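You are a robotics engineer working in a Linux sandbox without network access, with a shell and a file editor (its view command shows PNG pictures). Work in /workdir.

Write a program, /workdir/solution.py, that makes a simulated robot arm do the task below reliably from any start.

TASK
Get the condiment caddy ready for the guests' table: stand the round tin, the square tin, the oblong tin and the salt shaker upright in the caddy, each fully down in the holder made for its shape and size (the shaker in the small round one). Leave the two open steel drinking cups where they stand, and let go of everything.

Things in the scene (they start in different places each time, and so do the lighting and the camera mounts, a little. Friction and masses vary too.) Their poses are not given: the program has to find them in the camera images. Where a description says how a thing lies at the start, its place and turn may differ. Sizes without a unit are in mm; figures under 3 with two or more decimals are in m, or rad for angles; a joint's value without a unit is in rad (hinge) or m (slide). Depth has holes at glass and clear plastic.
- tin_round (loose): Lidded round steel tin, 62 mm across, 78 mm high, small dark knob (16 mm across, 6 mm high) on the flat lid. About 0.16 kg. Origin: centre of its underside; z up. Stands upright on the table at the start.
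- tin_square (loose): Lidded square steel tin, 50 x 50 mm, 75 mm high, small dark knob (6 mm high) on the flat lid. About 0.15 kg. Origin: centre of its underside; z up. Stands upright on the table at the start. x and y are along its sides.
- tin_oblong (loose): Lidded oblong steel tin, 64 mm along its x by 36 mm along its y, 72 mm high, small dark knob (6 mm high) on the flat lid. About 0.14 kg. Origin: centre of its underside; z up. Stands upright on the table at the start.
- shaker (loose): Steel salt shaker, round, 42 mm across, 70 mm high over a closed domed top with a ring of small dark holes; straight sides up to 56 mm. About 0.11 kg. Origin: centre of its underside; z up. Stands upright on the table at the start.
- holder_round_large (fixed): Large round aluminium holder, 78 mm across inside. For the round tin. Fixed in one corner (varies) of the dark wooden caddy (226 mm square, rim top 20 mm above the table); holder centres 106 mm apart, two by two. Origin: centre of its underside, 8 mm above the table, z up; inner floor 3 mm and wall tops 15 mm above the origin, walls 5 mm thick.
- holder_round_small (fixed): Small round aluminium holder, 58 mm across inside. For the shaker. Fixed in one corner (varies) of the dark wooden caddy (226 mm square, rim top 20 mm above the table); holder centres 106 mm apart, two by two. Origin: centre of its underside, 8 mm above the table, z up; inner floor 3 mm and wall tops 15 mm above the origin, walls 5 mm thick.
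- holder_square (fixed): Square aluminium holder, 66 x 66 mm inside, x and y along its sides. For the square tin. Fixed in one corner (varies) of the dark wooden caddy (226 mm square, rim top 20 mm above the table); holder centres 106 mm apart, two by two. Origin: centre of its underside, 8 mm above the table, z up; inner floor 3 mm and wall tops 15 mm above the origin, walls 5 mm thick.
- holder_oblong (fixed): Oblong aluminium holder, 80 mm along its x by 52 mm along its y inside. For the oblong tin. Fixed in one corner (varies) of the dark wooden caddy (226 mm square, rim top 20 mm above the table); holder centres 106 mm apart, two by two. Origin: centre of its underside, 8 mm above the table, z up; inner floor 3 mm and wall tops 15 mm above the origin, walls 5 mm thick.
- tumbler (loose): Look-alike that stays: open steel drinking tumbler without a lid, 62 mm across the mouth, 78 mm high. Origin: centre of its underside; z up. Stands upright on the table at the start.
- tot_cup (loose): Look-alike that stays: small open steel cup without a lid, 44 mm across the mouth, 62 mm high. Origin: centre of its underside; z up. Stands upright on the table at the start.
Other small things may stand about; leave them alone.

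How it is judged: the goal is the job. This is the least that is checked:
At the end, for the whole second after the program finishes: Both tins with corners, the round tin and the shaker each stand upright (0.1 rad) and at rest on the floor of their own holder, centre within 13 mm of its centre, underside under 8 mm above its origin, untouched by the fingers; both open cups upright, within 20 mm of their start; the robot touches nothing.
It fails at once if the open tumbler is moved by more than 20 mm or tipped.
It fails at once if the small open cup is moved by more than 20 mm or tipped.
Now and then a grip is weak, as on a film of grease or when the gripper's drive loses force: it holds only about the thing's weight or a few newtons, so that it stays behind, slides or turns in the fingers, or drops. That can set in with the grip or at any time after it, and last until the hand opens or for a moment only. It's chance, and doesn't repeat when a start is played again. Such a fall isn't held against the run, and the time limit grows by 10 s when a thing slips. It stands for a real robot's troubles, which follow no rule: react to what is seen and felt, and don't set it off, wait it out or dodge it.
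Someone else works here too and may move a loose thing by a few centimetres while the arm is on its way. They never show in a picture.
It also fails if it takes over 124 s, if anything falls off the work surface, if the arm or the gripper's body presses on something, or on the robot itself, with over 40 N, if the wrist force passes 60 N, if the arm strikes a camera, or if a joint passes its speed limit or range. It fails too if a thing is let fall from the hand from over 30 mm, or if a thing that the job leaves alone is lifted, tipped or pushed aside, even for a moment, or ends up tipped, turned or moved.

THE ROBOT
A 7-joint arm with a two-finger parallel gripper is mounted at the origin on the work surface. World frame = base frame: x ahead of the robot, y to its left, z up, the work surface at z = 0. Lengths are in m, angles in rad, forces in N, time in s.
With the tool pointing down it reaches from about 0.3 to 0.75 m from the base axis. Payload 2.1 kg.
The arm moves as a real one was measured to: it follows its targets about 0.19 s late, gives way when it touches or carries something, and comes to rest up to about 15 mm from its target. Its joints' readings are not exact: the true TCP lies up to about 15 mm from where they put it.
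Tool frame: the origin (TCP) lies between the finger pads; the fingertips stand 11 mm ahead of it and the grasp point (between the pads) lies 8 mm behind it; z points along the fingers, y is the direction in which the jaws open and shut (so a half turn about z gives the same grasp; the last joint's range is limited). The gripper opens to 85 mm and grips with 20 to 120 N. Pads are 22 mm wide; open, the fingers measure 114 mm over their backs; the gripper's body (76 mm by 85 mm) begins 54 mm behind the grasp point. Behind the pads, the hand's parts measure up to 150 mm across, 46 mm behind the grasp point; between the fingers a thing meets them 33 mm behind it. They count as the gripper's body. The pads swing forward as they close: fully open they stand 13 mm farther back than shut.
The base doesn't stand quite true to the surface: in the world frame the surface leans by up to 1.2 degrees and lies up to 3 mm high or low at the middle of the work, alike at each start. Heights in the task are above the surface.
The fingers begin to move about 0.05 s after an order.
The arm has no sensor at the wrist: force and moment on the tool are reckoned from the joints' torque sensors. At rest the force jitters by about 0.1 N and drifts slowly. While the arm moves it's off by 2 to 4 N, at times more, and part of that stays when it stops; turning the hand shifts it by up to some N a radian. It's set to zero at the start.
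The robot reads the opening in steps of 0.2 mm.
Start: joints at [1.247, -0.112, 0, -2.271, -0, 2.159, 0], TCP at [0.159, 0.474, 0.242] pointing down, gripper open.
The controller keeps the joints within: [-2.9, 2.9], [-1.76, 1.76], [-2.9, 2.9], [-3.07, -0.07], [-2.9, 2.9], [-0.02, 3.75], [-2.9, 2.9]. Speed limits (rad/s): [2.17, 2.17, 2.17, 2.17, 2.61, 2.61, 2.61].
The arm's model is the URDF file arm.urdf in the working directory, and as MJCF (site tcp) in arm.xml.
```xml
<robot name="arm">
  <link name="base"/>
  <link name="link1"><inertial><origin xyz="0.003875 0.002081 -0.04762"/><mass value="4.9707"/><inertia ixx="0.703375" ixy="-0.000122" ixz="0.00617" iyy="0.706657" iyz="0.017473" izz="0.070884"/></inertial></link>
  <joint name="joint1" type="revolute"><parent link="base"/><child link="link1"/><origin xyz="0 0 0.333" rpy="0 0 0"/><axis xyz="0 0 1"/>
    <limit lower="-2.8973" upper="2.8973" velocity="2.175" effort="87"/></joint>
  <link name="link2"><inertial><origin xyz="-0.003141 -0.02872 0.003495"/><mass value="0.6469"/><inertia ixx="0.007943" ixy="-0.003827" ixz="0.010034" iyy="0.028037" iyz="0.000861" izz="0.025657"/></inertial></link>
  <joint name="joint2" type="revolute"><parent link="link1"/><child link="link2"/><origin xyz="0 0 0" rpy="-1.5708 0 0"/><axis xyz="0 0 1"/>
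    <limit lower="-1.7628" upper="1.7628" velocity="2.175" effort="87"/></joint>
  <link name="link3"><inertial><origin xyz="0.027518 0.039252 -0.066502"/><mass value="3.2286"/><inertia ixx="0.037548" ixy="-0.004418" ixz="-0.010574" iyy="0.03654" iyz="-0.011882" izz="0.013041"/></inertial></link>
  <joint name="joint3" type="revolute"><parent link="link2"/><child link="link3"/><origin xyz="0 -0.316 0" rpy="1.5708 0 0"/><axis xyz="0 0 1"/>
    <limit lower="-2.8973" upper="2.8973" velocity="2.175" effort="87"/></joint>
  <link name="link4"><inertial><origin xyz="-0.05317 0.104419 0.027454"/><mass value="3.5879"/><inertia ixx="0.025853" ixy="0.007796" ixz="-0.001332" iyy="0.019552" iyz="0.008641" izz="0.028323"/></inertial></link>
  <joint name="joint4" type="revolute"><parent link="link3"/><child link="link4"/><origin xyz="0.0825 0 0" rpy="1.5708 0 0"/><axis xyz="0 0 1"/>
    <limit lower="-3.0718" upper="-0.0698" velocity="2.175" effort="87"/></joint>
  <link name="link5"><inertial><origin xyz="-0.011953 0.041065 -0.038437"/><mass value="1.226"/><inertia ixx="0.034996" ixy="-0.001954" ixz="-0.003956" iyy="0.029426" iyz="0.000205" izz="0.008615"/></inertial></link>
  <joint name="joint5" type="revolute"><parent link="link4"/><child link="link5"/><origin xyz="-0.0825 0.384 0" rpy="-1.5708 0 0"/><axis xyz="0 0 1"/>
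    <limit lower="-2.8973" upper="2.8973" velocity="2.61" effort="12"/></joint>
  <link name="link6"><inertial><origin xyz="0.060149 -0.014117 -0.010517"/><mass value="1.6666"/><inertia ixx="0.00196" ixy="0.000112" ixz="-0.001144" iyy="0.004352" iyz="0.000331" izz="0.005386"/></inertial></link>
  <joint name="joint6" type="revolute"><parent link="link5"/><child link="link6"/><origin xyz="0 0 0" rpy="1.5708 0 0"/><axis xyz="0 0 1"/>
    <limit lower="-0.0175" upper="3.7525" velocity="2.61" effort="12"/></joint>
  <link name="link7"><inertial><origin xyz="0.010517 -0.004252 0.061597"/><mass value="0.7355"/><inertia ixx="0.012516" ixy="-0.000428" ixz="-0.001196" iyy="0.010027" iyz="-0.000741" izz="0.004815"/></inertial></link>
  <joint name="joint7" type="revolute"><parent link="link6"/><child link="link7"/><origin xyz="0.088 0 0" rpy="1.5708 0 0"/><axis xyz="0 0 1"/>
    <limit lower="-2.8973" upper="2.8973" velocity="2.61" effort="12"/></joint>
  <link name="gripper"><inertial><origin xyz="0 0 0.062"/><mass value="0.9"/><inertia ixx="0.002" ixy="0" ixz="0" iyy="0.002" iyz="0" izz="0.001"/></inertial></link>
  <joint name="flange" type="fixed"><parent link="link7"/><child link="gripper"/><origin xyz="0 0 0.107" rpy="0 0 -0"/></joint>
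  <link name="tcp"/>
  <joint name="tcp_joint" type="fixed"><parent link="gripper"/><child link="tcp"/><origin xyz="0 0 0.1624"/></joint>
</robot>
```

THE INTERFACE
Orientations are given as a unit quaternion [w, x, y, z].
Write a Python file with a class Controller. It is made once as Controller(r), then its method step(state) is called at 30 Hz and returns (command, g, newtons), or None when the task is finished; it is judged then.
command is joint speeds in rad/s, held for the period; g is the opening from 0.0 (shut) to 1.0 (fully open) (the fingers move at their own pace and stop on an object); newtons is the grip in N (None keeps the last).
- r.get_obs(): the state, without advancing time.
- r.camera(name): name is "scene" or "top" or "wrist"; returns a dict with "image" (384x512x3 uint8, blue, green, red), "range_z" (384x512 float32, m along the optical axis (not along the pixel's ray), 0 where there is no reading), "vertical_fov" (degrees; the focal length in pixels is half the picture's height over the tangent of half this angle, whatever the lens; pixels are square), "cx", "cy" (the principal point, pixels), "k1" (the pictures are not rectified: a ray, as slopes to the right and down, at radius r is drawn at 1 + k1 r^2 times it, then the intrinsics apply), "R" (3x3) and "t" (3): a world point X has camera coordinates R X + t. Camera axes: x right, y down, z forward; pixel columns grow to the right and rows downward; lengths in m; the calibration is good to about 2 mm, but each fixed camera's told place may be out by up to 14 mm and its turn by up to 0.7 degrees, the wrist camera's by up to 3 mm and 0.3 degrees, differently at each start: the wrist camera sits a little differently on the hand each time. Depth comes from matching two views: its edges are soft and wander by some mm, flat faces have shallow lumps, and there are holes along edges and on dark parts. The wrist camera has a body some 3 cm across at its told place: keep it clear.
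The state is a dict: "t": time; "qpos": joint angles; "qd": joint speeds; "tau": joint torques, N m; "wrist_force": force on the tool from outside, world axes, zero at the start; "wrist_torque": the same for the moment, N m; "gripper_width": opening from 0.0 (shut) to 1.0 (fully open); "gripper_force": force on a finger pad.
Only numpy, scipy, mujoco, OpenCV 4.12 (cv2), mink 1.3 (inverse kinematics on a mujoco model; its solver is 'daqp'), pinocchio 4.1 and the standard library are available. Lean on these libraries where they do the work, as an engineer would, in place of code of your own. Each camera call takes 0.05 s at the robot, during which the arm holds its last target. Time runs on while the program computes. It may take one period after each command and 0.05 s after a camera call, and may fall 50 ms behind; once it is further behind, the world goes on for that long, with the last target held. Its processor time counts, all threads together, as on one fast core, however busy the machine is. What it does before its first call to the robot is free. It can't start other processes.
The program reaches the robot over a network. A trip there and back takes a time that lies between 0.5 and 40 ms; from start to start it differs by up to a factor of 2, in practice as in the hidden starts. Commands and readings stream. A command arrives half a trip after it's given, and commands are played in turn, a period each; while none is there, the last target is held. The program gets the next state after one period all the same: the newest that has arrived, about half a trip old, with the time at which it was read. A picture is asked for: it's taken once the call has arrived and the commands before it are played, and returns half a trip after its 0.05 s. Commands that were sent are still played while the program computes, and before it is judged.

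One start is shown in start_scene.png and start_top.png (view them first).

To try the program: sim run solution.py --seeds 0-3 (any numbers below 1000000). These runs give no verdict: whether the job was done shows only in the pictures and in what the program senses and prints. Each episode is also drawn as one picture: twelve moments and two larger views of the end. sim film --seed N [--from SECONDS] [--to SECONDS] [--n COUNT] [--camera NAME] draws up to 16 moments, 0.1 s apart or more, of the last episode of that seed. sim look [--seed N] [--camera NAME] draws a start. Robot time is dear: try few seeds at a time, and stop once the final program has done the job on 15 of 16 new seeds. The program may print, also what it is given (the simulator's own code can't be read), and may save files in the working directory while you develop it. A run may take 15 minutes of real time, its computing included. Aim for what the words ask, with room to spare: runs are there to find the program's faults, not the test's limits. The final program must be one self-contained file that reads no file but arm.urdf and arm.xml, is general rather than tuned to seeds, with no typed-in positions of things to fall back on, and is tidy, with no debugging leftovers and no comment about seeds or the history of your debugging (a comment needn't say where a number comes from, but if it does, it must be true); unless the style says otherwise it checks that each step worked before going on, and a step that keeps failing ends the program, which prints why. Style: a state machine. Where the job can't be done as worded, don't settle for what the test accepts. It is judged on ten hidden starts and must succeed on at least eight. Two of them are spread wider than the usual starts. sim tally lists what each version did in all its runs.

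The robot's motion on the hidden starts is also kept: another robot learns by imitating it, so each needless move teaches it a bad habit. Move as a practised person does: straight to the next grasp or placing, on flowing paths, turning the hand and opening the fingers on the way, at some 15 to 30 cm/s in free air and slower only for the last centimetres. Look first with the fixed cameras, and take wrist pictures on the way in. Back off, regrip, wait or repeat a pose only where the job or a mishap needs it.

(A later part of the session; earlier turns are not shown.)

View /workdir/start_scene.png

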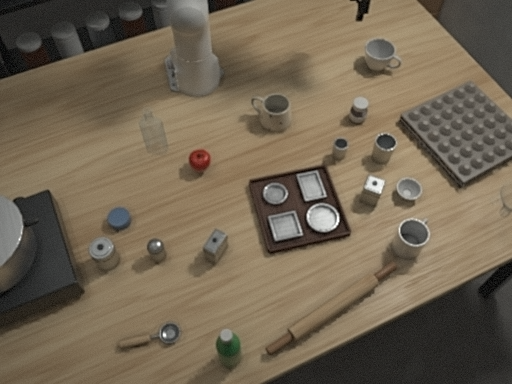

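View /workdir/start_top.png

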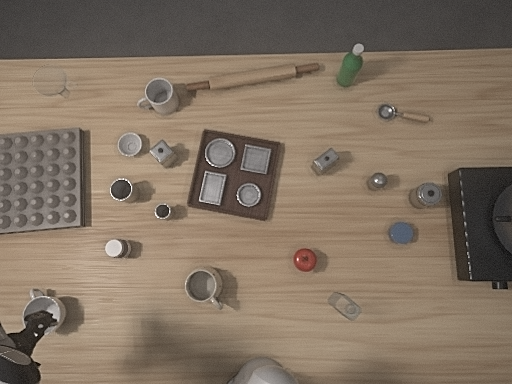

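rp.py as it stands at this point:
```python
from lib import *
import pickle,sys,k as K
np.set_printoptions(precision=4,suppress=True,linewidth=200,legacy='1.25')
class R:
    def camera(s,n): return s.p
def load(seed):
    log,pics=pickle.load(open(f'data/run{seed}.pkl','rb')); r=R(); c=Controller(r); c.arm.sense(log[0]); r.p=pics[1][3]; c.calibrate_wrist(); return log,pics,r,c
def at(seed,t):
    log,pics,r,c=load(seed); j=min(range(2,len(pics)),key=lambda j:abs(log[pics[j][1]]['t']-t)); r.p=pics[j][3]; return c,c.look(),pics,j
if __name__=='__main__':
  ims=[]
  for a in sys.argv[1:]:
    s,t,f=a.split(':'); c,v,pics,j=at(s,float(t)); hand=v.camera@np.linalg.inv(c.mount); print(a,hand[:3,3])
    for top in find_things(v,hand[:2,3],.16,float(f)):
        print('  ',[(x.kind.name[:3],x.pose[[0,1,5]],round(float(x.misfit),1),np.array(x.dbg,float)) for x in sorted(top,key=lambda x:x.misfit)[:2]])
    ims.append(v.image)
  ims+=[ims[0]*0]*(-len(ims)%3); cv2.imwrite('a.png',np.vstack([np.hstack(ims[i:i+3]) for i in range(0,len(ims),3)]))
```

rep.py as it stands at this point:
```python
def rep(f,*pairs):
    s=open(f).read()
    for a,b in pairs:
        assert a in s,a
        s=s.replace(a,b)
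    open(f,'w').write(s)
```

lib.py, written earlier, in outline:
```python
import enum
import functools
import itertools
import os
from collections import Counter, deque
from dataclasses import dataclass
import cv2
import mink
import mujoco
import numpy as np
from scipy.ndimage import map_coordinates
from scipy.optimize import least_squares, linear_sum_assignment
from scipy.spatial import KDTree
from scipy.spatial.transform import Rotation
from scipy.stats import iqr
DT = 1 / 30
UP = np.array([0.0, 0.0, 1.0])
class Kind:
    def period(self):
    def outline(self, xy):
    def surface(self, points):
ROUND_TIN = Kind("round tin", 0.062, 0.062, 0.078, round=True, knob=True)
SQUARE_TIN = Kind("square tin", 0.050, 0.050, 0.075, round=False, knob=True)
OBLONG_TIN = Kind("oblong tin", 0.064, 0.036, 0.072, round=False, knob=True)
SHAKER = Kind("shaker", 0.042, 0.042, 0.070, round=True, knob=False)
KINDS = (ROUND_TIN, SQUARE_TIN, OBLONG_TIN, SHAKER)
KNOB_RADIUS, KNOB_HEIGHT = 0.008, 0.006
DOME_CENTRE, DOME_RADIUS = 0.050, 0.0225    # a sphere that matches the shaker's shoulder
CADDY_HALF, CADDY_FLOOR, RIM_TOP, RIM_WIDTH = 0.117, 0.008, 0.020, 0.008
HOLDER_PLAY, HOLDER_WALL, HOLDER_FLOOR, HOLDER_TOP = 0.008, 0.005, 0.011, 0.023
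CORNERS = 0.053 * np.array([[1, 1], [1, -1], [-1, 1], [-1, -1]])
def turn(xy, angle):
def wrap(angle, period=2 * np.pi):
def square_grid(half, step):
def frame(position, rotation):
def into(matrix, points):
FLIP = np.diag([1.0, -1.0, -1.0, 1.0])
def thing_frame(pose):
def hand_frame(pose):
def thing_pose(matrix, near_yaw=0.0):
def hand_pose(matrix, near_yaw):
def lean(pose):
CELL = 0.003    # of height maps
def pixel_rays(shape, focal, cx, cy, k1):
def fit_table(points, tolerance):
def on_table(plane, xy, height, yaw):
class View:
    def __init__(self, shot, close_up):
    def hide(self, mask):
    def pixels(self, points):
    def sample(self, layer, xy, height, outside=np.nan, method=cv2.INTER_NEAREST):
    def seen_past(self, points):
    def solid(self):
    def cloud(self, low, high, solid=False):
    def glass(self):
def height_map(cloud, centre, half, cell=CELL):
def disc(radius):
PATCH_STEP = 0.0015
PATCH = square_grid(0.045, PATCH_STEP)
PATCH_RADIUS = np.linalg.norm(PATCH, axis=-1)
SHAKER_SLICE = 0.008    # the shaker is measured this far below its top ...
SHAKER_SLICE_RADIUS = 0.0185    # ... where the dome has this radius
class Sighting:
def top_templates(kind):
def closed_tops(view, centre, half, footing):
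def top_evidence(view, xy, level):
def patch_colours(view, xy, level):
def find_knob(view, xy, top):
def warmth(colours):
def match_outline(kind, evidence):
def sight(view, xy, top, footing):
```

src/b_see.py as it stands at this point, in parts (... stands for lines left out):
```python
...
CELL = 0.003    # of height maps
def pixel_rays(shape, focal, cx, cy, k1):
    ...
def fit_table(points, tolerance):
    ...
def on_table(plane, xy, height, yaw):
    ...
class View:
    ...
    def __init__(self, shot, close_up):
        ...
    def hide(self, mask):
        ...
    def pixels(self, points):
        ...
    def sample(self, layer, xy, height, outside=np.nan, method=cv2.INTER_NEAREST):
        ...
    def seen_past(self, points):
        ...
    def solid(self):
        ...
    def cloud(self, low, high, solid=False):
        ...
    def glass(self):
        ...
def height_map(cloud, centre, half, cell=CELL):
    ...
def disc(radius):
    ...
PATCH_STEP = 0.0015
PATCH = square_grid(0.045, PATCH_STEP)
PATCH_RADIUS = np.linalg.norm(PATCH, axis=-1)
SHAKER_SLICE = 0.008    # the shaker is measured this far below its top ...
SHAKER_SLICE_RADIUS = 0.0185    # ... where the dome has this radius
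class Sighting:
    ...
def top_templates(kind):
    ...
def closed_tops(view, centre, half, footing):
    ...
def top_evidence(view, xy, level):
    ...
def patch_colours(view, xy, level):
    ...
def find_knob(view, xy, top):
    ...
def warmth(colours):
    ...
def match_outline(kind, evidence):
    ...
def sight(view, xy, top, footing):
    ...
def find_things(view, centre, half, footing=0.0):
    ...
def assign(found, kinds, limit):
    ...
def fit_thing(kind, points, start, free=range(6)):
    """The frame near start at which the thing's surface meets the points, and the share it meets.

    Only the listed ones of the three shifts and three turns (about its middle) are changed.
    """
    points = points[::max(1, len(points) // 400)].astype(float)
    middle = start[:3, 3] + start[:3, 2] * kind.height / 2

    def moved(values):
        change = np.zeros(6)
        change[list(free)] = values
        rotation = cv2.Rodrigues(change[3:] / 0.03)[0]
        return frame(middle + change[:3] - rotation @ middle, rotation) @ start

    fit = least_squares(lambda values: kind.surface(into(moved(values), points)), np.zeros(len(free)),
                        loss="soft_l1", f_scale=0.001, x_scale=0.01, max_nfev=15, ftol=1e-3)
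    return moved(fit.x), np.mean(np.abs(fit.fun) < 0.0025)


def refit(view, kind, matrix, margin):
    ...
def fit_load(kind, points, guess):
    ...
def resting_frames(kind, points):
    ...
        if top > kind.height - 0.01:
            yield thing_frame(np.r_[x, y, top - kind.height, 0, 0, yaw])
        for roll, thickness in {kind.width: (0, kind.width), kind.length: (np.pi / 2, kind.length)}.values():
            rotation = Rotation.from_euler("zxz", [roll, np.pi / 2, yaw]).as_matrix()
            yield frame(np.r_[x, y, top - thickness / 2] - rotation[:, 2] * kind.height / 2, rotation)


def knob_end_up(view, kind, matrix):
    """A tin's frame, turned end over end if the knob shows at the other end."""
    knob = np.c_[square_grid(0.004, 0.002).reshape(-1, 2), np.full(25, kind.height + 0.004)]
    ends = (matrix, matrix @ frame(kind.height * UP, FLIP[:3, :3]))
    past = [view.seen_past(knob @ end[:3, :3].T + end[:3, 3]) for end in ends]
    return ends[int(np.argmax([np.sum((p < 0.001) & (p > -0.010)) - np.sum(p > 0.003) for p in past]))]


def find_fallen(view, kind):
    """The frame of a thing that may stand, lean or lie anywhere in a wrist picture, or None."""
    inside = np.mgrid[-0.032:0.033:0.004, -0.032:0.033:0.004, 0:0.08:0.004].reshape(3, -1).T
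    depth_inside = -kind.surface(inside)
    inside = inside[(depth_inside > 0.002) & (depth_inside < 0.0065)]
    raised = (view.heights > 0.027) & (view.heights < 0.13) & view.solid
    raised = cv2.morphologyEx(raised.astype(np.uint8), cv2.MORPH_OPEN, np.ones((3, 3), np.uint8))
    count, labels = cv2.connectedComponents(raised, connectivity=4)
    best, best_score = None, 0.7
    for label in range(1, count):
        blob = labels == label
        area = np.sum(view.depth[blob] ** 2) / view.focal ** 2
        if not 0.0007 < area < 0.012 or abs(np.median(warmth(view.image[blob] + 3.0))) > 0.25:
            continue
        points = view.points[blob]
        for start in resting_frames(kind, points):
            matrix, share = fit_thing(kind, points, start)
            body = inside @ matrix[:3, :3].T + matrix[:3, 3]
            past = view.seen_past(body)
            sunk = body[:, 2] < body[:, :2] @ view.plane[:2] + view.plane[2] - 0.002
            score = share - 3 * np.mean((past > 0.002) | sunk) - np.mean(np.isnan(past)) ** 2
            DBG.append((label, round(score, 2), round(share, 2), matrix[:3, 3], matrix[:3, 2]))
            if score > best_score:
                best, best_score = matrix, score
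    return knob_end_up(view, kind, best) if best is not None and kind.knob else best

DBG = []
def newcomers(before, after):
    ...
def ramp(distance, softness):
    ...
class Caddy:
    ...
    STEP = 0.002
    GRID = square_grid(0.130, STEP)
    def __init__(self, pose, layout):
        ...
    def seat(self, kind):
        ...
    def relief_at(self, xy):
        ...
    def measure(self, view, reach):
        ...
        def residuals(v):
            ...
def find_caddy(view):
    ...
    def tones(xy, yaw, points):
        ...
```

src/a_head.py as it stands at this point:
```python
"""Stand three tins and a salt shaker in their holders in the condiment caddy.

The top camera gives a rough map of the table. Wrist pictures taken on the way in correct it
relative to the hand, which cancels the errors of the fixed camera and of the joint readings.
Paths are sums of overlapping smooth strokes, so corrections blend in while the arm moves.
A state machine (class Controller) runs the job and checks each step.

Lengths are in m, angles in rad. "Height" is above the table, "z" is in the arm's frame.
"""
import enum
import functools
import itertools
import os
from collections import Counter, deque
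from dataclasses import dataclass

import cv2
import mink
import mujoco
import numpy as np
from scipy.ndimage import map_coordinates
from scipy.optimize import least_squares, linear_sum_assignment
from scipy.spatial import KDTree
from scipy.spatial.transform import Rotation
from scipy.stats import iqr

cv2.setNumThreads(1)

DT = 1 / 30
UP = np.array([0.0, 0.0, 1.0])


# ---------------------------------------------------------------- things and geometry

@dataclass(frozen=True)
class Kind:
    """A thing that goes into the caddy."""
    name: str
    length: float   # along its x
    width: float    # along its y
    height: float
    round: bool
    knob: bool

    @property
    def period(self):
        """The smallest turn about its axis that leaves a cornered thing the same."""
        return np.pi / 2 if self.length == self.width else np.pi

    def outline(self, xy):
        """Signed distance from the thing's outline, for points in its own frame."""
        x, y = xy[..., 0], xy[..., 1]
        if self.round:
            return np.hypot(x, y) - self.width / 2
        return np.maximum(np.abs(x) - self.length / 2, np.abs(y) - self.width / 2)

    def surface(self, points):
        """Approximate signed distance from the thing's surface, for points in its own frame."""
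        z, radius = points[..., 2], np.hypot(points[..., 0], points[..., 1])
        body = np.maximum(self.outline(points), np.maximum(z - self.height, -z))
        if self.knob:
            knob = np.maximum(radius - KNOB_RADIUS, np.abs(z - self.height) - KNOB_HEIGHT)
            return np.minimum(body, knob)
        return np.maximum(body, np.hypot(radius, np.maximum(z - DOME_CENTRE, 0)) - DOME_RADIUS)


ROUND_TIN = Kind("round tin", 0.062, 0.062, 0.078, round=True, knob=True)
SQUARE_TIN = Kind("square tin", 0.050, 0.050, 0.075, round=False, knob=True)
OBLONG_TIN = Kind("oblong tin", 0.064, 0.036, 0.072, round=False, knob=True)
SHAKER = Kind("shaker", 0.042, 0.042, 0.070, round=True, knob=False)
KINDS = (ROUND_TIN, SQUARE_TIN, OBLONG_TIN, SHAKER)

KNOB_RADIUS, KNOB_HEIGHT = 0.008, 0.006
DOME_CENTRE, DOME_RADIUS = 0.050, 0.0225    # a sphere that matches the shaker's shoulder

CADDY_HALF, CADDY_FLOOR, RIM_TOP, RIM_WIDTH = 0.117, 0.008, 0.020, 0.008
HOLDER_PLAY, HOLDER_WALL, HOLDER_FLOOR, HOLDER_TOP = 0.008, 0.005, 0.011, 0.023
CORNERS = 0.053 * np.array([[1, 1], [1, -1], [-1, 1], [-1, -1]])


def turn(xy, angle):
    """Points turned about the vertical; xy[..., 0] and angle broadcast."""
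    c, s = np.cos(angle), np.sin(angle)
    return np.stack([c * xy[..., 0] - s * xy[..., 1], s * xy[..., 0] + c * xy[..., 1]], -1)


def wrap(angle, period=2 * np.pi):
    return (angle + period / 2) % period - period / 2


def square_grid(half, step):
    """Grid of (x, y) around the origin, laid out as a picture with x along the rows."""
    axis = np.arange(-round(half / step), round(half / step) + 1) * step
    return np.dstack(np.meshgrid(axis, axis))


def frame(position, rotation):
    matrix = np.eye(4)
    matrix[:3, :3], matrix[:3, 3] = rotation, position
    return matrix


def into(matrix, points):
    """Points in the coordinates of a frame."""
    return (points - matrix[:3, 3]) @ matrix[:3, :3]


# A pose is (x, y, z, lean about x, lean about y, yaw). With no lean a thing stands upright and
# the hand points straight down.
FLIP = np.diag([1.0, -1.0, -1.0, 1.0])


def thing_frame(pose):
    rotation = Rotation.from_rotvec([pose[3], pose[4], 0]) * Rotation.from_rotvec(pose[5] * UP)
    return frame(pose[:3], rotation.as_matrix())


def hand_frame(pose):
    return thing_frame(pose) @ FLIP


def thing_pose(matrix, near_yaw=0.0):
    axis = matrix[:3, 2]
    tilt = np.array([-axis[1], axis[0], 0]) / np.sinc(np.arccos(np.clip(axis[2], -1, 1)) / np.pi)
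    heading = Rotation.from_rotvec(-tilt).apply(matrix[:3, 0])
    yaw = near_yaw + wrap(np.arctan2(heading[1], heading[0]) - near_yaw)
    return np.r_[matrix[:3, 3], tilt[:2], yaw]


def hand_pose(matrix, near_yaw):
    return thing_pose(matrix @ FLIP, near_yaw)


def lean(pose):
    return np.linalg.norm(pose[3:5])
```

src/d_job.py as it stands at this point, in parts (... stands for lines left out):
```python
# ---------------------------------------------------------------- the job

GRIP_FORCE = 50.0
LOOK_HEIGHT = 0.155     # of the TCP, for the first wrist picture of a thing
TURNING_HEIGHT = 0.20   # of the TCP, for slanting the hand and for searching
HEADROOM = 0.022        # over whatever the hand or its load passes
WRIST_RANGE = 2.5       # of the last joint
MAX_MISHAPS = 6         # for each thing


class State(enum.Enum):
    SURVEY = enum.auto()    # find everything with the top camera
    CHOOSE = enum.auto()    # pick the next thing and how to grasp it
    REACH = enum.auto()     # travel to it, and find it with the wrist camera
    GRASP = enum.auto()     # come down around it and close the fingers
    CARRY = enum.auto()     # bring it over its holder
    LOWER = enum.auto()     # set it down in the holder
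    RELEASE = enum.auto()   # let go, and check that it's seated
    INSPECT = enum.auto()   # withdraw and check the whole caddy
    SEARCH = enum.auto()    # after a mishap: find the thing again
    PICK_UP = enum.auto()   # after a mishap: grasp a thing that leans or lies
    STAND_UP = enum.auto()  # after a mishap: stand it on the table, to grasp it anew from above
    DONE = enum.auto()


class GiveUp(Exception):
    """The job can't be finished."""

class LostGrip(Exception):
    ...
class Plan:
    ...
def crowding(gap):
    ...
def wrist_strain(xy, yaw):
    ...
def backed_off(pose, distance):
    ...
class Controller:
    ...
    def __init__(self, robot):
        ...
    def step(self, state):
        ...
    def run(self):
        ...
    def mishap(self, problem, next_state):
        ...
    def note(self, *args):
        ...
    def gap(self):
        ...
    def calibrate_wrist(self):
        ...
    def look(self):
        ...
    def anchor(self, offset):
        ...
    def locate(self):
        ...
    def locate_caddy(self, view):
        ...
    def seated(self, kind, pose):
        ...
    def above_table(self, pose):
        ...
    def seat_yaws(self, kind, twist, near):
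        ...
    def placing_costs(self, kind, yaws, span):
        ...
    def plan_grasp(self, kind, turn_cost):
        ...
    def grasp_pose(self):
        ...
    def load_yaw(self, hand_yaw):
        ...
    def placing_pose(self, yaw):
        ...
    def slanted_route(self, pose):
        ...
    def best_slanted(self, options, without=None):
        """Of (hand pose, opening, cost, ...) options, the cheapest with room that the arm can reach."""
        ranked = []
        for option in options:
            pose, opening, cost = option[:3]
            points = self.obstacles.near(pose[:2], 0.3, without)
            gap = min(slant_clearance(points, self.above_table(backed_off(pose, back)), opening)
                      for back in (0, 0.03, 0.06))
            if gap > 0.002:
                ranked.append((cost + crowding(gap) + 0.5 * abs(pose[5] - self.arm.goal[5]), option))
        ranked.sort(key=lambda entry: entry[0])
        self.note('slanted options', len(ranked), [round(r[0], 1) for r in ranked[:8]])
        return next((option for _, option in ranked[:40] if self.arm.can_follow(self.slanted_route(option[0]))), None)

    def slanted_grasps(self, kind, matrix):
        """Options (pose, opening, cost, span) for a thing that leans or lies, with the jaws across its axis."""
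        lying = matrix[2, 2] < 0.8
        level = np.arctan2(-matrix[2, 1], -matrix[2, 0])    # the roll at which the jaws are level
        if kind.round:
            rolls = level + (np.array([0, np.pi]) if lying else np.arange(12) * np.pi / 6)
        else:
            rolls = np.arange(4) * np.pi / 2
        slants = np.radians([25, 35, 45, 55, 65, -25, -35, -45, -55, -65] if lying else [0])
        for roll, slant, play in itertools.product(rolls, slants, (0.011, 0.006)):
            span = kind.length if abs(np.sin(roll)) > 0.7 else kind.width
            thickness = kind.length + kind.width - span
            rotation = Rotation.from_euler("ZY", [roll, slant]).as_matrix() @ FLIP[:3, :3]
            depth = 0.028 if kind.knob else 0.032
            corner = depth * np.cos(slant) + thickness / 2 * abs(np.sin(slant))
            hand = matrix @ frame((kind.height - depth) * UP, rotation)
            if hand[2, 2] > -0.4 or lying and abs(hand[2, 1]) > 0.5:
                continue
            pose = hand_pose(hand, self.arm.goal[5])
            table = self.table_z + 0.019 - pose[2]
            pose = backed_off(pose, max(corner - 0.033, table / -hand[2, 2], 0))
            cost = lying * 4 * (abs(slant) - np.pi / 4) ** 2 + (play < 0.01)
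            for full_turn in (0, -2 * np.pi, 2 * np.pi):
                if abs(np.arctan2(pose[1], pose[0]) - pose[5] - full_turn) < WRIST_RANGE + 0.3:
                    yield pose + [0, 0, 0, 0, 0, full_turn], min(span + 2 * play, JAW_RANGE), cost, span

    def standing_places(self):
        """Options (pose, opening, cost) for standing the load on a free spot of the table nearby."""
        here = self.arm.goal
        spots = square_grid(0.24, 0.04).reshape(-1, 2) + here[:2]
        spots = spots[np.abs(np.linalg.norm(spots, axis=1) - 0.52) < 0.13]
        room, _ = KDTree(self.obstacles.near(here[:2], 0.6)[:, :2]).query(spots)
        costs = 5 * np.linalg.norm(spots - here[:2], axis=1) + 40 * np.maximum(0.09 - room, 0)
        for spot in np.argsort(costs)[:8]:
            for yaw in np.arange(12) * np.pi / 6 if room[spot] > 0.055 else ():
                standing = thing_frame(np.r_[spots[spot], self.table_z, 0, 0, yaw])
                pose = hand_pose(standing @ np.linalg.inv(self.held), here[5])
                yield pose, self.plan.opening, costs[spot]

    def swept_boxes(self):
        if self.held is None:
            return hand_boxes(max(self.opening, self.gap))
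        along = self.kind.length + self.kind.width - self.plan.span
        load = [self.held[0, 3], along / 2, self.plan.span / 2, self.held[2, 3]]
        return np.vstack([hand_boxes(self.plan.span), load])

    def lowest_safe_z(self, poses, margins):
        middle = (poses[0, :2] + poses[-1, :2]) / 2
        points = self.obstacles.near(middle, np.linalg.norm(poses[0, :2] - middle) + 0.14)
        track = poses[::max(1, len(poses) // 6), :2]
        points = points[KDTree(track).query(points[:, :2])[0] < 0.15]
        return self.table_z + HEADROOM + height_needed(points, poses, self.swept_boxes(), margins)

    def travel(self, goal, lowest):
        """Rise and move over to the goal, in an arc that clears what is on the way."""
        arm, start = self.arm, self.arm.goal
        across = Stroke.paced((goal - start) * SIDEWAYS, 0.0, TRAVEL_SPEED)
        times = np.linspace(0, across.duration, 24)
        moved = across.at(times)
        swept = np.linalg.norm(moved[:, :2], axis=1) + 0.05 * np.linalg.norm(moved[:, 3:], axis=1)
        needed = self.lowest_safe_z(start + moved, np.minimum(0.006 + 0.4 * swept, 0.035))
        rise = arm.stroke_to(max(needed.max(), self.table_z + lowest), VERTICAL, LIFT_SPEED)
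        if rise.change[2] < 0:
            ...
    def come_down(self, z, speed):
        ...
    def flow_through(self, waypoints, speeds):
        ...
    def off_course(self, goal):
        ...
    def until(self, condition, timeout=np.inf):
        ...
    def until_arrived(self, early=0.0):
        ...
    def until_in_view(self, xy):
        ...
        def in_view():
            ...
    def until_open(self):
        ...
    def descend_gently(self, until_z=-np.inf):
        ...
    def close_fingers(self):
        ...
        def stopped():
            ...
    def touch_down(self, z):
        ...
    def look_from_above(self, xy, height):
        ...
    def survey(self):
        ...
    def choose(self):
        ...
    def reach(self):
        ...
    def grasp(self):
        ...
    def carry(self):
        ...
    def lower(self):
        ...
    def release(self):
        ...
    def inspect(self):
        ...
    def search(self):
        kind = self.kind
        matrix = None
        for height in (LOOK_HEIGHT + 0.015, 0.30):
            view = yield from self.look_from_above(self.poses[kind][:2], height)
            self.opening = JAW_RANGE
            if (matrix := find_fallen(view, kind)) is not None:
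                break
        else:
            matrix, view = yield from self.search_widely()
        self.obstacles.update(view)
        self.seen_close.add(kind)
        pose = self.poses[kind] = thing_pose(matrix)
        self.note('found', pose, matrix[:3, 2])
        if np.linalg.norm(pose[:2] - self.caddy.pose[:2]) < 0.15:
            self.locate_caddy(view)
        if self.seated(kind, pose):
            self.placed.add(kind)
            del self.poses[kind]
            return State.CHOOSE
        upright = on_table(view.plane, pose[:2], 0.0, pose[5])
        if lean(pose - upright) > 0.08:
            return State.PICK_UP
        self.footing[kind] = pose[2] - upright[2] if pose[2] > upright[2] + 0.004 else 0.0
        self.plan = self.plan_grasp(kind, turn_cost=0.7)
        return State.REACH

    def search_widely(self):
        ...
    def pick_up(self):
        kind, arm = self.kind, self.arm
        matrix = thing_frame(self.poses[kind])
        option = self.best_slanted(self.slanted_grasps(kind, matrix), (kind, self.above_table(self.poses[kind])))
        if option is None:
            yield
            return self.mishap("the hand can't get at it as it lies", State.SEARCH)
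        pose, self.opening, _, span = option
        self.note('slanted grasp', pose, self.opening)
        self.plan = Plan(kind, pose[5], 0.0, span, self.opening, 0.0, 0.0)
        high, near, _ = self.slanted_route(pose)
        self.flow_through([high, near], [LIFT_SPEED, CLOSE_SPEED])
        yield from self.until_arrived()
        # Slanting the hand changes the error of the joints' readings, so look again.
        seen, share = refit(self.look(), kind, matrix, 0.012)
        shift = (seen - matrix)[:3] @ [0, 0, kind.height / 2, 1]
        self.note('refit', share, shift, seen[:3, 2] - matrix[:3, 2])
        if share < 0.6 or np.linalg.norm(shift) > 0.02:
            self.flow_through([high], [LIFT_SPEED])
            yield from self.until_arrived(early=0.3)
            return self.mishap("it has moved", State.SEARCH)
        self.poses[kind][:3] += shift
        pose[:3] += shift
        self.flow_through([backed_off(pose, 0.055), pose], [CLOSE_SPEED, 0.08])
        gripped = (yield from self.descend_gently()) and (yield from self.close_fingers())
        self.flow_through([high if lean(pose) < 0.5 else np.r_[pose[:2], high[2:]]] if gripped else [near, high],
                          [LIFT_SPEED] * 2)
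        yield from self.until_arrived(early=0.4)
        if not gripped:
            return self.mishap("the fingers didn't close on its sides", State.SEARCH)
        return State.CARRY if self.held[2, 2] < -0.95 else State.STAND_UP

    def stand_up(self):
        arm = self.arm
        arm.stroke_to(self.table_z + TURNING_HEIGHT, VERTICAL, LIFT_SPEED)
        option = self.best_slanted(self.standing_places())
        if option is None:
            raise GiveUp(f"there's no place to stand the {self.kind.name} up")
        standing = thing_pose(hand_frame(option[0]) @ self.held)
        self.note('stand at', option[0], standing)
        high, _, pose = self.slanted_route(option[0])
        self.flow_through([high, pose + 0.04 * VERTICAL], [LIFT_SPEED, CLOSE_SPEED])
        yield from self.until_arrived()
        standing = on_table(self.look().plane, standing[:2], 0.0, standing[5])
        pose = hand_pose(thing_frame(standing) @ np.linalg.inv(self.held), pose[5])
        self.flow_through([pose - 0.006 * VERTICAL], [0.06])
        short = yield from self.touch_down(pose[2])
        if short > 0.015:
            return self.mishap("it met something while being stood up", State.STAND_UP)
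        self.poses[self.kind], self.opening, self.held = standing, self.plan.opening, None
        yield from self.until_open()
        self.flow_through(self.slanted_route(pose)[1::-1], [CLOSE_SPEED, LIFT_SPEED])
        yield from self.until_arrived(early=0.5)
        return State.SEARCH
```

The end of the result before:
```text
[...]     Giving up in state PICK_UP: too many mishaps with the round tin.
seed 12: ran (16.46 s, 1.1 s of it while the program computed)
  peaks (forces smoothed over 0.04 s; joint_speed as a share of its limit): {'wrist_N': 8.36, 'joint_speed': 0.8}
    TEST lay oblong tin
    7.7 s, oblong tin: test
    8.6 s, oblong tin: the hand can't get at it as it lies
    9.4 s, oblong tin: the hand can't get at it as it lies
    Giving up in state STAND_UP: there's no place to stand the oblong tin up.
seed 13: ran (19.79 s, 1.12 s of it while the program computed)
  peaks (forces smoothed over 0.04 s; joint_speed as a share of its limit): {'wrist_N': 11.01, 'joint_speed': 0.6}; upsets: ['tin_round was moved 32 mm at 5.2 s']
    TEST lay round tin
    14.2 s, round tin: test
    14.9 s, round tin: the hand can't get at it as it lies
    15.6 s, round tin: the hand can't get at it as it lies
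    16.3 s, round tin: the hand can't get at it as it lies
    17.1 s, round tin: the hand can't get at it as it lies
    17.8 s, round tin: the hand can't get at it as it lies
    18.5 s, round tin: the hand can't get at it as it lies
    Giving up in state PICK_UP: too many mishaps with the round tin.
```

```bash
cd /workdir; grep -E '^seed.*ran|TEST|found|slanted|refit|stand at|shut|down|load' out.txt | awk '/^seed/{p=0;print} /TEST/{p=14} p>0{print;p--}' | cut -c1-200; cat > pc.py <<'E'
from rp import *
ims=[]
for a in sys.argv[1:]:
    s,t=a.split(':'); c,v,pics,j=at(s,float(t)); im=v.image.copy(); cv2.putText(im,a,(5,20),0,.6,(0,0,255)); ims.append(im)
ims+=[ims[0]*0]*(-len(ims)%3); cv2.imwrite('a.png',np.vstack([np.hstack(ims[i:i+3]) for i in range(0,len(ims),3)]))
E
python pc.py 10:23.5 10:51 11:8 11:20.5 12:8.6 13:14.9
```

View /workdir/a.png

```text
seed 10: ran (56.5 s, 1.9 s of it while the program computed)
    TEST lay round tin
      23.50 found [ 0.3193 -0.4     0.0315  1.5349 -0.257  -0.0932] [-0.1651 -0.9862  0.0146]
      23.50 slanted options 4 [5.1, 6.1, 6.7, 7.7]
      23.50 slanted grasp [ 0.3105 -0.4521  0.0386  0.416  -0.0697  1.4049] 0.08399999999999999
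      25.88 refit 1.0 [-0.0075  0.0025 -0.0032] [ 0.0018 -0.0003  0.0028]
      27.48 shut 0.05972792740046838 55.23756444454193 [-0.0004 -0.0002  0.0019  0.0006  0.0021 -0.0006]
      28.58 slanted options 64 [0.5, 0.6, 0.7, 0.7, 0.7, 0.8, 0.8, 0.8]
      28.58 stand at [ 0.1935 -0.4323  0.0519 -0.5671  0.9822  0.5236] [ 0.1865 -0.4364 -0.0014 -0.      0.     -2.618 ]
      31.61 load [ 0.0016  0.     -0.0006] [-0.9011  0.     -0.4336] [0.0464 0.     0.0294]
      32.84 down [-0.0001 -0.0004  0.0079] 0.0019183958050902894 7.472182663576446
      35.67 found [ 0.1839 -0.438   0.0021 -0.0091  0.0065  1.5323] [0.0065 0.0091 0.9999]
      37.95 shut 0.060687412177985955 55.47493278980255 [-0.      0.0006 -0.0005  0.0063 -0.0008  0.0025]
      40.02 load [ 0.0027  0.     -0.0028] [-0.0104  0.     -0.9999] [0.0029 0.     0.0467]
      40.58 load [-0.  0.  0.] [-0.0105  0.     -0.9999] [0.0029 0.     0.0467]
    TEST lay oblong tin
      50.97 found [ 0.5371  0.2211  0.0215 -0.8342  1.3145  2.1161] [0.8443 0.5358 0.0139]
      50.97 slanted options 8 [3.6, 4.2, 4.5, 4.5, 4.5, 5.1, 5.4, 5.4]
      51.78 found [ 0.5367  0.2228  0.0215 -0.7816  1.3427  2.0787] [0.8641 0.503  0.0172]
      51.78 slanted options 8 [3.5, 4.1, 4.4, 4.4, 4.5, 5.0, 5.3, 5.4]
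      52.48 found [ 0.5368  0.2222  0.0217 -0.8277  1.3185  2.1065] [0.8469 0.5316 0.014 ]
      52.48 slanted options 8 [3.9, 4.5, 4.7, 4.9, 4.9, 5.4, 5.7, 5.7]
      53.14 found [ 0.5372  0.2216  0.0216 -0.8311  1.3178  2.111 ] [0.8458 0.5334 0.0127]
      53.14 slanted options 8 [3.7, 4.3, 4.6, 4.7, 4.7, 5.2, 5.6, 5.6]
      54.06 found [ 0.5383  0.2206  0.0216 -0.8472  1.3047  2.1198] [0.8386 0.5446 0.0152]
      54.06 slanted options 8 [4.0, 4.6, 4.9, 5.0, 5.0, 5.5, 5.9, 5.9]
      54.78 found [ 0.5371  0.2218  0.0215 -0.8224  1.3155  2.1005] [0.8478 0.53   0.0194]
      54.78 slanted options 8 [4.1, 4.7, 4.9, 5.2, 5.2, 5.6, 6.0, 6.0]
seed 11: ran (24.77 s, 0.9 s of it while the program computed)
    TEST lay round tin
      8.13 found [ 0.4835  0.2872  0.0386 -1.5016  0.4317 -0.5211] [0.2763 0.961  0.0083]
      8.13 slanted options 14 [0.0, 0.1, 0.5, 1.0, 1.1, 1.5, 1.5, 1.7]
      8.13 slanted grasp [ 0.4986  0.3398  0.046  -0.5791  0.1665  1.2908] 0.08399999999999999
      10.43 refit 1.0 [-0.0009 -0.0007 -0.0004] [-0.0064  0.0017  0.0079]
      12.03 shut 0.05972792740046838 55.07599353790283 [ 0.0006  0.      0.0009 -0.0026  0.0016  0.0018]
      13.13 slanted options 38 [0.8, 1.1, 1.2, 1.3, 1.4, 1.4, 1.6, 1.6]
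      13.13 stand at [0.5816 0.1724 0.0633 0.8288 0.4785 2.0944] [ 0.5777  0.1791  0.0082  0.     -0.     -1.0472]
      16.22 load [0.001  0.     0.0014] [ 0.8169  0.     -0.5767] [-0.0395  0.      0.0394]
      17.58 down [-0.0002  0.0008  0.0112] 0.005182332551240287 1.4400423655766532
      20.25 found [0.5832 0.1829 0.0912 1.2845 2.8483 0.2825] [ 0.0155 -0.007  -0.9999]
      20.25 slanted options 0 []
      20.91 found [ 0.5847  0.182   0.0911 -0.4464  3.0977 -1.0204] [ 0.0118  0.0017 -0.9999]
      20.91 slanted options 0 []
seed 12: ran (16.46 s, 1.1 s of it while the program computed)
    TEST lay oblong tin
      8.23 found [ 0.4627  0.277   0.0302  1.0954 -1.1576  2.3455] [-0.7262 -0.6871 -0.023 ]
      8.23 slanted options 0 []
      9.07 found [ 0.4619  0.2775  0.0301  1.149  -1.0965  2.399 ] [-0.6903 -0.7233 -0.0174]
      9.07 slanted options 0 []
      9.84 found [ 0.41    0.2252  0.0286 -1.1053  1.0862  2.3453] [0.7007 0.7131 0.0211]
      9.84 slanted options 6 [3.6, 4.2, 4.5, 4.6, 5.1, 5.5]
      9.84 slanted grasp [ 0.4415  0.2573  0.0319 -0.309   0.278   0.7896] 0.085
      12.29 refit 0.997737556561086 [ 0.0009  0.001  -0.0005] [ 0.0254 -0.0259  0.0001]
      13.89 shut 0.06260638173302108 59.754340052604675 [ 0.0004  0.0006  0.0018 -0.0004  0.0012  0.0003]
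      15.09 slanted options 0 []
seed 13: ran (19.79 s, 1.12 s of it while the program computed)
    TEST lay round tin
      14.73 found [ 0.5239 -0.322   0.0361 -1.4012  0.7422 -0.0593] [ 0.468   0.8836 -0.0148]
      14.73 slanted options 0 []
      15.38 found [ 0.5239 -0.3219  0.0365 -1.4016  0.748  -0.5644] [ 0.4707  0.8821 -0.0179]
      15.38 slanted options 0 []
      16.00 found [ 0.5242 -0.3219  0.0364 -1.4033  0.7373 -1.2243] [ 0.4651  0.8852 -0.0144]
      16.00 slanted options 0 []
      16.77 found [ 0.5244 -0.3218  0.0364 -1.4059  0.7358 -1.2225] [ 0.4636  0.8859 -0.016 ]
      16.77 slanted options 0 []
      17.53 found [ 0.5242 -0.3215  0.0364 -1.402   0.7447 -0.5607] [ 0.469   0.883  -0.0168]
      17.53 slanted options 0 []
      18.25 found [ 0.5246 -0.3215  0.0364 -1.4034  0.7385 -1.2254] [ 0.4656  0.8849 -0.015 ]
      18.25 slanted options 0 []
```

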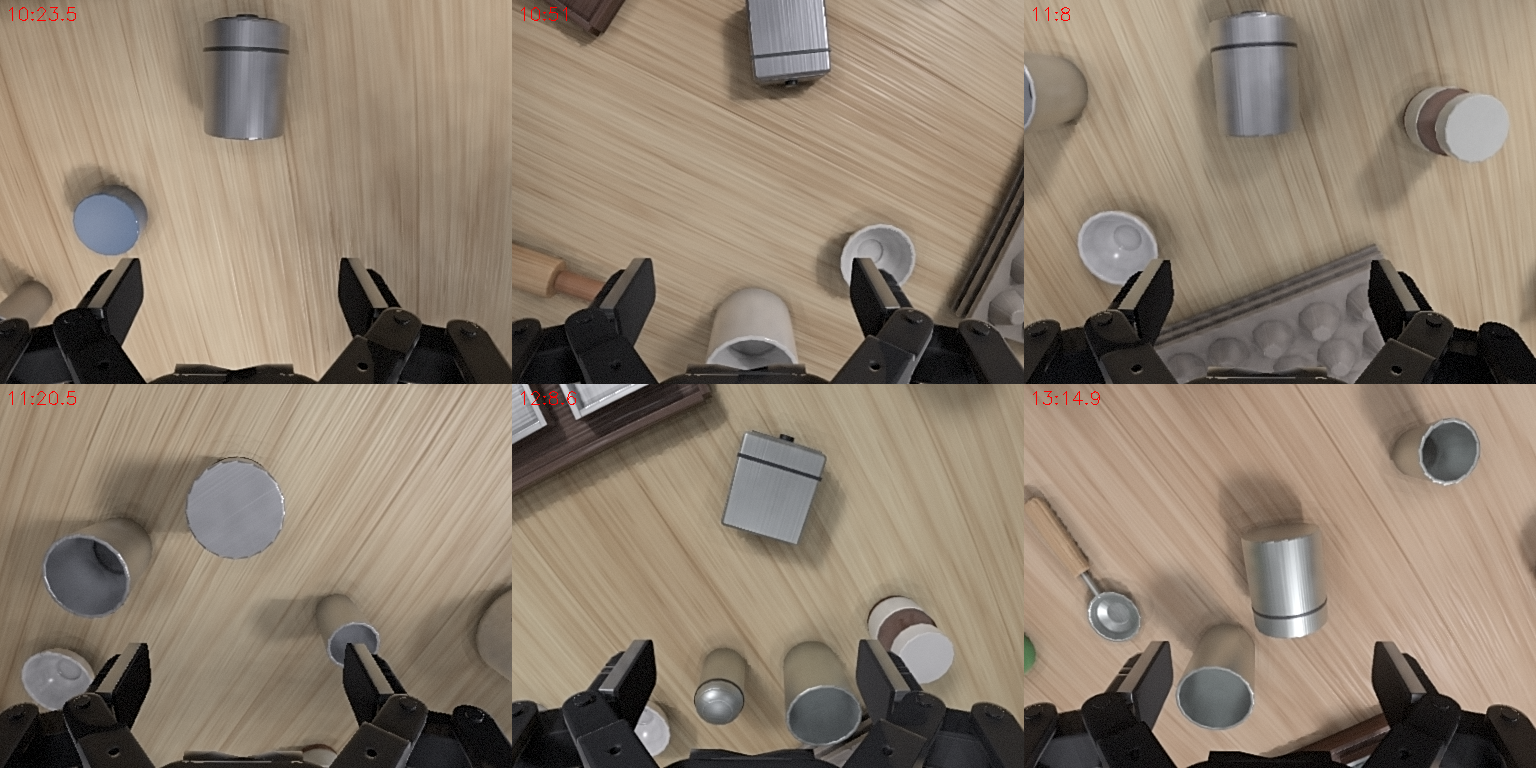

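```bash
cd /workdir; python - <<'E'
from rep import rep
s=open('src/b_see.py').read()
a=s.index('def knob_end_up'); b=s.index('def find_fallen')
s=s[:a]+'''def lid_end_up(view, kind, matrix, blob):
    """A tin's frame, turned end over end if its lid is at the other end."""
    flipped = matrix @ frame(kind.height * UP, FLIP[:3, :3])
    if abs(matrix[2, 2]) > 0.8:
        upright = matrix if matrix[2, 2] > 0 else flipped
        top = (upright @ [0, 0, kind.height, 1])[:3]
        _, contrast = find_knob(view, top[:2], top[2] - on_table(view.plane, top[:2], 0, 0)[2])
        return upright if contrast > 0.15 else upright @ frame(kind.height * UP, FLIP[:3, :3])
    # On its side, the dark seam under the lid shows more surely than the knob does.
    along = np.clip(into(matrix, view.points[blob])[:, 2] / kind.height * 60, 0, 59).astype(int)
    counts = np.bincount(along, minlength=60)
    tone = np.bincount(along, np.log(view.image[blob].sum(-1) + 9.0), 60) / np.maximum(counts, 1)
    dip = (median_filter(tone, 9) - tone) * (counts > 15)
    DBG.append((dip[-20:-5].max(), dip[5:20].max(), dip.argmax()))
    return matrix if dip[-20:-5].max() > dip[5:20].max() else flipped


'''+s[b:]
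open('src/b_see.py','w').write(s)
rep('src/b_see.py',("best, best_score = matrix, score\n    return knob_end_up(view, kind, best) if best is not None and kind.knob else best","best, best_score = (matrix, blob), score\n    if best is None:\n        return None\n    return lid_end_up(view, kind, *best) if kind.knob else best[0]"))
rep('src/a_head.py',("import map_coordinates","import map_coordinates, median_filter"))
s=open('src/d_job.py').read()
a=s.index('    def slanted_grasps'); b=s.index('    def swept_boxes')
s=s[:a]+'''    def slanted_grasps(self, kind, matrix):
        """Options (pose, opening, cost, span) for a thing that leans or lies, with the jaws across its axis.

        The slant is the angle between the hand and the thing's axis. Up to about 60 degrees the hand
        can stand the thing on the table; a greater slant only serves to lay it down in a better place.
        """
        leaning = matrix[2, 2] > 0.8
        if kind.round:
            level = np.arctan2(-matrix[2, 1], -matrix[2, 0])    # the roll at which the jaws are level
            rolls = level + np.arange(0, 2 * np.pi, np.pi / 6 if abs(matrix[2, 2]) > 0.8 else np.pi)
        else:
            rolls = np.arange(4) * np.pi / 2
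        slants = np.radians([0] if leaning else [30, 38, 45, 52, 60, 75, 90, 105, 120, 135, 150])
        for roll, slant, play in itertools.product(rolls, np.unique([slants, -slants]), (0.011, 0.006)):
            span = kind.length if abs(np.sin(roll)) > 0.7 else kind.width
            opening, radius = min(span + 2 * play, JAW_RANGE), (kind.length + kind.width - span) / 2
            sin, cos = abs(np.sin(slant)), np.cos(slant)
            # As far from the nearer end as the palm allows.
            depth = np.clip((0.036 - radius * sin) / max(abs(cos), 0.01), 0.015, 0.028 + 0.004 * (not kind.knob))
            grip = frame((kind.height - depth if cos > 0 else depth) * UP,
                         Rotation.from_euler("ZY", [roll, slant]).as_matrix()) @ FLIP
            hand = matrix @ grip
            if hand[2, 2] > -0.45 or not leaning and abs(hand[2, 1]) > 0.5:
                continue
            pose = hand_pose(hand, self.arm.goal[5])
            pose = backed_off(pose, max(self.table_z + 0.019 - pose[2], 0) / -hand[2, 2])
            can_stand = cos > 0.45 and slant_clearance(np.zeros((0, 3)), hand_pose(grip, 0), opening) > 0.006
            cost = lean(pose) ** 2 + (slant ** 2 if can_stand else 8) + (play < 0.01)
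            for full_turn in (0, -2 * np.pi, 2 * np.pi):
                if abs(np.arctan2(pose[1], pose[0]) - pose[5] - full_turn) < WRIST_RANGE + 0.3:
                    yield pose + [0, 0, 0, 0, 0, full_turn], opening, cost, span

    def resting_places(self):
        """Options (pose, opening, cost) for putting the load on a free spot: standing, or else lying."""
        kind, here = self.kind, self.arm.goal
        spots = square_grid(0.32, 0.04).reshape(-1, 2) + here[:2]
        spots = spots[np.abs(np.linalg.norm(spots, axis=1) - 0.52) < 0.13]
        room, _ = KDTree(self.obstacles.near(here[:2], 0.7)[:, :2]).query(spots)
        costs = 4 * np.linalg.norm(spots - here[:2], axis=1) + 40 * np.maximum(0.11 - room, 0)
        for spot in (spot for spot in np.argsort(costs)[:10] if room[spot] > 0.055):
            xy = spots[spot]
            frames = [(thing_frame(np.r_[xy, self.table_z, 0, 0, yaw]), 0.0) for yaw in np.arange(12) * np.pi / 6]
            # Lying, with its top towards the robot and room there for the slanted hand.
            for heading in np.arctan2(-xy[1], -xy[0]) + np.radians([-80, -40, 0, 40, 80]):
                axis = np.array([np.cos(heading), np.sin(heading), 0])
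                beyond = self.obstacles.near(xy + 0.10 * axis[:2], 0.075)
                for roll in np.arange(4) * np.pi / 2:
                    rotation = Rotation.from_euler("zyz", [roll, np.pi / 2, heading]).as_matrix()
                    height = (kind.width if abs(np.sin(roll)) > 0.7 else kind.length) / 2
                    frames.append((frame(np.r_[xy, self.table_z + height] - axis * kind.height / 2, rotation),
                                   20 + 100 * beyond[:, 2].max(initial=0)))
            for matrix, penalty in frames:
                hand = matrix @ np.linalg.inv(self.held)
                if hand[2, 2] < -0.4 and abs(hand[2, 1]) < 0.1:
                    pose = hand_pose(hand, np.arctan2(xy[1], xy[0]))
                    yield pose, self.plan.opening, costs[spot] + penalty

'''+s[b:]
a=s.index('    def stand_up(self)')
s=s[:a]+'''    def put_down(self):
        arm = self.arm
        arm.stroke_to(self.table_z + TURNING_HEIGHT, VERTICAL, LIFT_SPEED)
        option = self.best_slanted(self.resting_places())
        if option is None:
            raise GiveUp(f"there's no free place to put the {self.kind.name} down")
        pose, table_z = option[0], self.table_z
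        resting = hand_frame(pose) @ self.held
        self.note('rest at', option[0], resting[:3, 2])
        self.flow_through([np.r_[pose[:2], arm.goal[2], pose[3:]], pose + 0.04 * VERTICAL], [LIFT_SPEED, CLOSE_SPEED])
        yield from self.until_arrived()
        resting[2, 3] += on_table(self.look().plane, pose[:2], 0, 0)[2] - table_z
        pose = hand_pose(resting @ np.linalg.inv(self.held), pose[5])
        self.flow_through([pose - 0.006 * VERTICAL], [0.06])
        if (yield from self.touch_down(pose[2])) > 0.015:
            return self.mishap("it met something on the way to the table", State.PUT_DOWN)
        self.poses[self.kind], self.opening, self.held = thing_pose(resting), self.plan.opening, None
        yield from self.until_open()
        self.flow_through(self.slanted_route(pose)[1::-1], [CLOSE_SPEED, LIFT_SPEED])
        yield from self.until_arrived(early=0.5)
        return State.SEARCH
'''
s=s.replace("    STAND_UP = enum.auto()  # after a mishap: stand it on the table, to grasp it anew from above","    PUT_DOWN = enum.auto()  # after a mishap: put it on the table, upright if it can be, to grasp it anew").replace("STAND_UP","PUT_DOWN")
open('src/d_job.py','w').write(s)
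rep('src/d_job.py',
('''        matrix = None
        for height in (LOOK_HEIGHT + 0.015, 0.30):
            view = yield from self.look_from_above(self.poses[kind][:2], height)
            self.opening = JAW_RANGE
            if (matrix := find_fallen(view, kind)) is not None:
                break
        else:
            matrix, view = yield from self.search_widely()
''','''        place = middle_of(kind, thing_frame(self.poses[kind]))[:2]
        for height in (LOOK_HEIGHT + 0.015, 0.30):
            view = yield from self.look_from_above(place, height)
            self.opening = JAW_RANGE
            if (matrix := find_fallen(view, kind)) is not None:
                break
        else:
            matrix, view = yield from self.search_widely()
        if matrix[2, 2] < 0.99 and (height > TURNING_HEIGHT or np.linalg.norm(middle_of(kind, matrix)[:2] - place) > 0.05):
            self.obstacles.update(view)
            self.poses[kind] = thing_pose(matrix)
            return self.mishap("it lies some way off, or is still rolling", State.SEARCH)
'''),
('''            yield
            return self.mishap("the hand can't get at it as it lies", State.SEARCH)
''','''            raise GiveUp(f"the hand can't get at the {kind.name} as it lies")
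'''),
("shift = (seen - matrix)[:3] @ [0, 0, kind.height / 2, 1]","shift = middle_of(kind, seen) - middle_of(kind, matrix)"),
("MAX_MISHAPS = 6 ","MAX_MISHAPS = 8 "),
("for _, option in ranked[:40]","for _, option in ranked[:60]"),
)
rep('src/b_see.py',("    middle = start[:3, 3] + start[:3, 2] * kind.height / 2\n","    middle = middle_of(kind, start)\n"))
rep('src/a_head.py',('''def lean(pose):''','''def middle_of(kind, matrix):
    return matrix[:3, 3] + matrix[:3, 2] * kind.height / 2


def lean(pose):'''))
E
cat src/a_head.py src/b_see.py src/c_arm.py src/d_job.py > lib.py
cat > ff.py <<'E'
from rp import *
import lib,time
for seed in sys.argv[1:]:
    log,pics,r,c=load(seed)
    for n,i,st,p,held,kind in pics[2:]:
        if st=='SEARCH' and n=='wrist':
            r.p=p; v=c.look(); k=[k for k in KINDS if k.name==kind][0]; DBG.clear(); t=time.time(); m=find_fallen(v,k); t=time.time()-t
            best={}
            for d in DBG:
                if len(d)==5: best[d[0]]=max(best.get(d[0],(-9,0)),(d[1],d[2]))
            print(seed,log[i]['t'],kind,None if m is None else (middle_of(k,m),m[:3,2]),sorted(best.values())[::-1][:3],[np.array(d) for d in DBG if len(d)==3],'%.2fs'%t)
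E
python ff.py 10 11 12 13
```

```text
10 23.5 round tin (array([ 0.3128, -0.4385,  0.0321]), array([-0.1651, -0.9862,  0.0146])) [(1.0, 1.0), (-1.14, 0.71)] [array([ 0.008 ,  0.7215, 14.    ])] 0.06s
10 35.675 round tin (array([ 0.1841, -0.4377,  0.0411]), array([0.0065, 0.0091, 0.9999])) [(0.95, 0.98), (0.25, 0.74)] [] 0.11s
10 50.9667 oblong tin (array([0.5675, 0.2404, 0.022 ]), array([0.8443, 0.5358, 0.0139])) [(0.99, 1.0), (0.0, 0.57), (-0.05, 0.73)] [array([ 0.6885,  0.0134, 44.    ])] 0.24s
10 51.7833 oblong tin (array([0.5678, 0.2409, 0.0221]), array([0.8641, 0.503 , 0.0172])) [(1.0, 1.0), (0.15, 0.68), (0.15, 0.34)] [array([ 0.6128,  0.0232, 44.    ])] 0.28s
10 52.4833 oblong tin (array([0.5673, 0.2413, 0.0222]), array([0.8469, 0.5316, 0.014 ])) [(0.99, 0.99), (0.31, 0.72), (0.01, 0.67)] [array([ 0.7088,  0.0284, 44.    ])] 0.26s
10 53.1417 oblong tin (array([0.5676, 0.2408, 0.0221]), array([0.8458, 0.5334, 0.0127])) [(1.0, 1.0), (0.21, 0.3), (0.17, 0.74)] [array([ 0.7246,  0.018 , 44.    ])] 0.26s
10 54.0583 oblong tin (array([0.5685, 0.2402, 0.0222]), array([0.8386, 0.5446, 0.0152])) [(0.99, 0.99), (0.21, 0.29), (0.19, 0.61)] [array([ 0.7425,  0.0248, 44.    ])] 0.25s
10 54.7833 oblong tin (array([0.5676, 0.2408, 0.0222]), array([0.8478, 0.53  , 0.0194])) [(1.0, 1.0), (0.33, 0.71), (0.06, 0.71)] [array([ 0.7091,  0.0219, 44.    ])] 0.25s
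11 8.1333 round tin (array([0.4942, 0.3247, 0.0389]), array([-0.2763, -0.961 , -0.0083])) [(1.0, 1.0), (0.79, 0.99), (0.23, 0.92)] [array([ 0.7018,  0.0052, 44.    ])] 0.18s
11 20.25 round tin (array([0.5838, 0.1826, 0.0522]), array([ 0.0155, -0.007 , -0.9999])) [(0.96, 0.97), (-0.11, 0.95), (-0.77, 0.85)] [] 0.14s
11 20.9083 round tin (array([0.5851, 0.182 , 0.0521]), array([ 0.0118,  0.0017, -0.9999])) [(0.97, 0.97), (-0.08, 0.79), (-1.0, 0.68)] [] 0.14s
11 21.4417 round tin (array([0.5848, 0.1819, 0.0521]), array([ 0.0177,  0.0005, -0.9998])) [(0.96, 0.97), (-1.05, 0.68)] [] 0.08s
11 22.0417 round tin (array([0.5835, 0.1821, 0.052 ]), array([ 0.0082, -0.0086, -0.9999])) [(0.97, 0.97), (0.48, 0.98), (-1.04, 0.95)] [] 0.15s
11 22.6417 round tin (array([0.5854, 0.1824, 0.0521]), array([ 0.0159, -0.0079, -0.9998])) [(0.96, 0.96), (0.42, 0.97), (-0.89, 0.97)] [] 0.16s
11 23.35 round tin (array([0.5833, 0.1815, 0.0521]), array([ 0.0164,  0.0004, -0.9999])) [(0.96, 0.97), (-0.94, 0.73)] [] 0.08s
12 8.2333 oblong tin (array([0.4365, 0.2522, 0.0294]), array([-0.7262, -0.6871, -0.023 ])) [(1.0, 1.0), (0.58, 0.88), (0.06, 0.84)] [array([ 0.0103,  0.8992, 15.    ])] 0.53s
12 9.075 oblong tin (array([0.437 , 0.2514, 0.0294]), array([-0.6903, -0.7233, -0.0174])) [(1.0, 1.0), (0.6, 0.9), (-0.34, 0.47)] [array([ 0.0046,  0.7532, 15.    ])] 0.33s
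12 9.8417 oblong tin (array([0.4352, 0.2509, 0.0294]), array([-0.7007, -0.7131, -0.0211])) [(1.0, 1.0), (0.62, 0.9), (-0.34, 0.48)] [array([ 0.0053,  0.8621, 16.    ])] 0.26s
13 14.7333 round tin (array([ 0.5422, -0.2875,  0.0355]), array([ 0.468 ,  0.8836, -0.0148])) [(1.0, 1.0), (-0.83, 0.56), (-1.64, 0.39)] [array([ 0.0194,  0.6004, 14.    ])] 0.12s
13 15.3833 round tin (array([ 0.5423, -0.2875,  0.0358]), array([ 0.4707,  0.8821, -0.0179])) [(1.0, 1.0), (-0.78, 0.63), (-1.77, 0.46)] [array([ 0.5889,  0.0223, 45.    ])] 0.11s
13 16.0 round tin (array([ 0.5424, -0.2874,  0.0358]), array([ 0.4651,  0.8852, -0.0144])) [(1.0, 1.0), (0.6, 0.98), (-0.64, 0.95)] [array([ 0.0105,  0.6067, 14.    ])] 0.19s
13 16.7667 round tin (array([ 0.5425, -0.2872,  0.0358]), array([ 0.4636,  0.8859, -0.016 ])) [(1.0, 1.0), (0.49, 0.96), (-0.61, 0.98)] [array([ 0.0172,  0.5648, 14.    ])] 0.17s
13 17.5333 round tin (array([ 0.5425, -0.2871,  0.0357]), array([ 0.469 ,  0.883 , -0.0168])) [(1.0, 1.0), (0.28, 0.97), (-0.54, 0.96)] [array([ 0.5512,  0.014 , 45.    ])] 0.19s
13 18.25 round tin (array([ 0.5428, -0.287 ,  0.0358]), array([ 0.4656,  0.8849, -0.015 ])) [(1.0, 1.0), (0.57, 0.98), (-0.58, 0.95)] [array([ 0.5417,  0.0173, 44.    ])] 0.24s
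```

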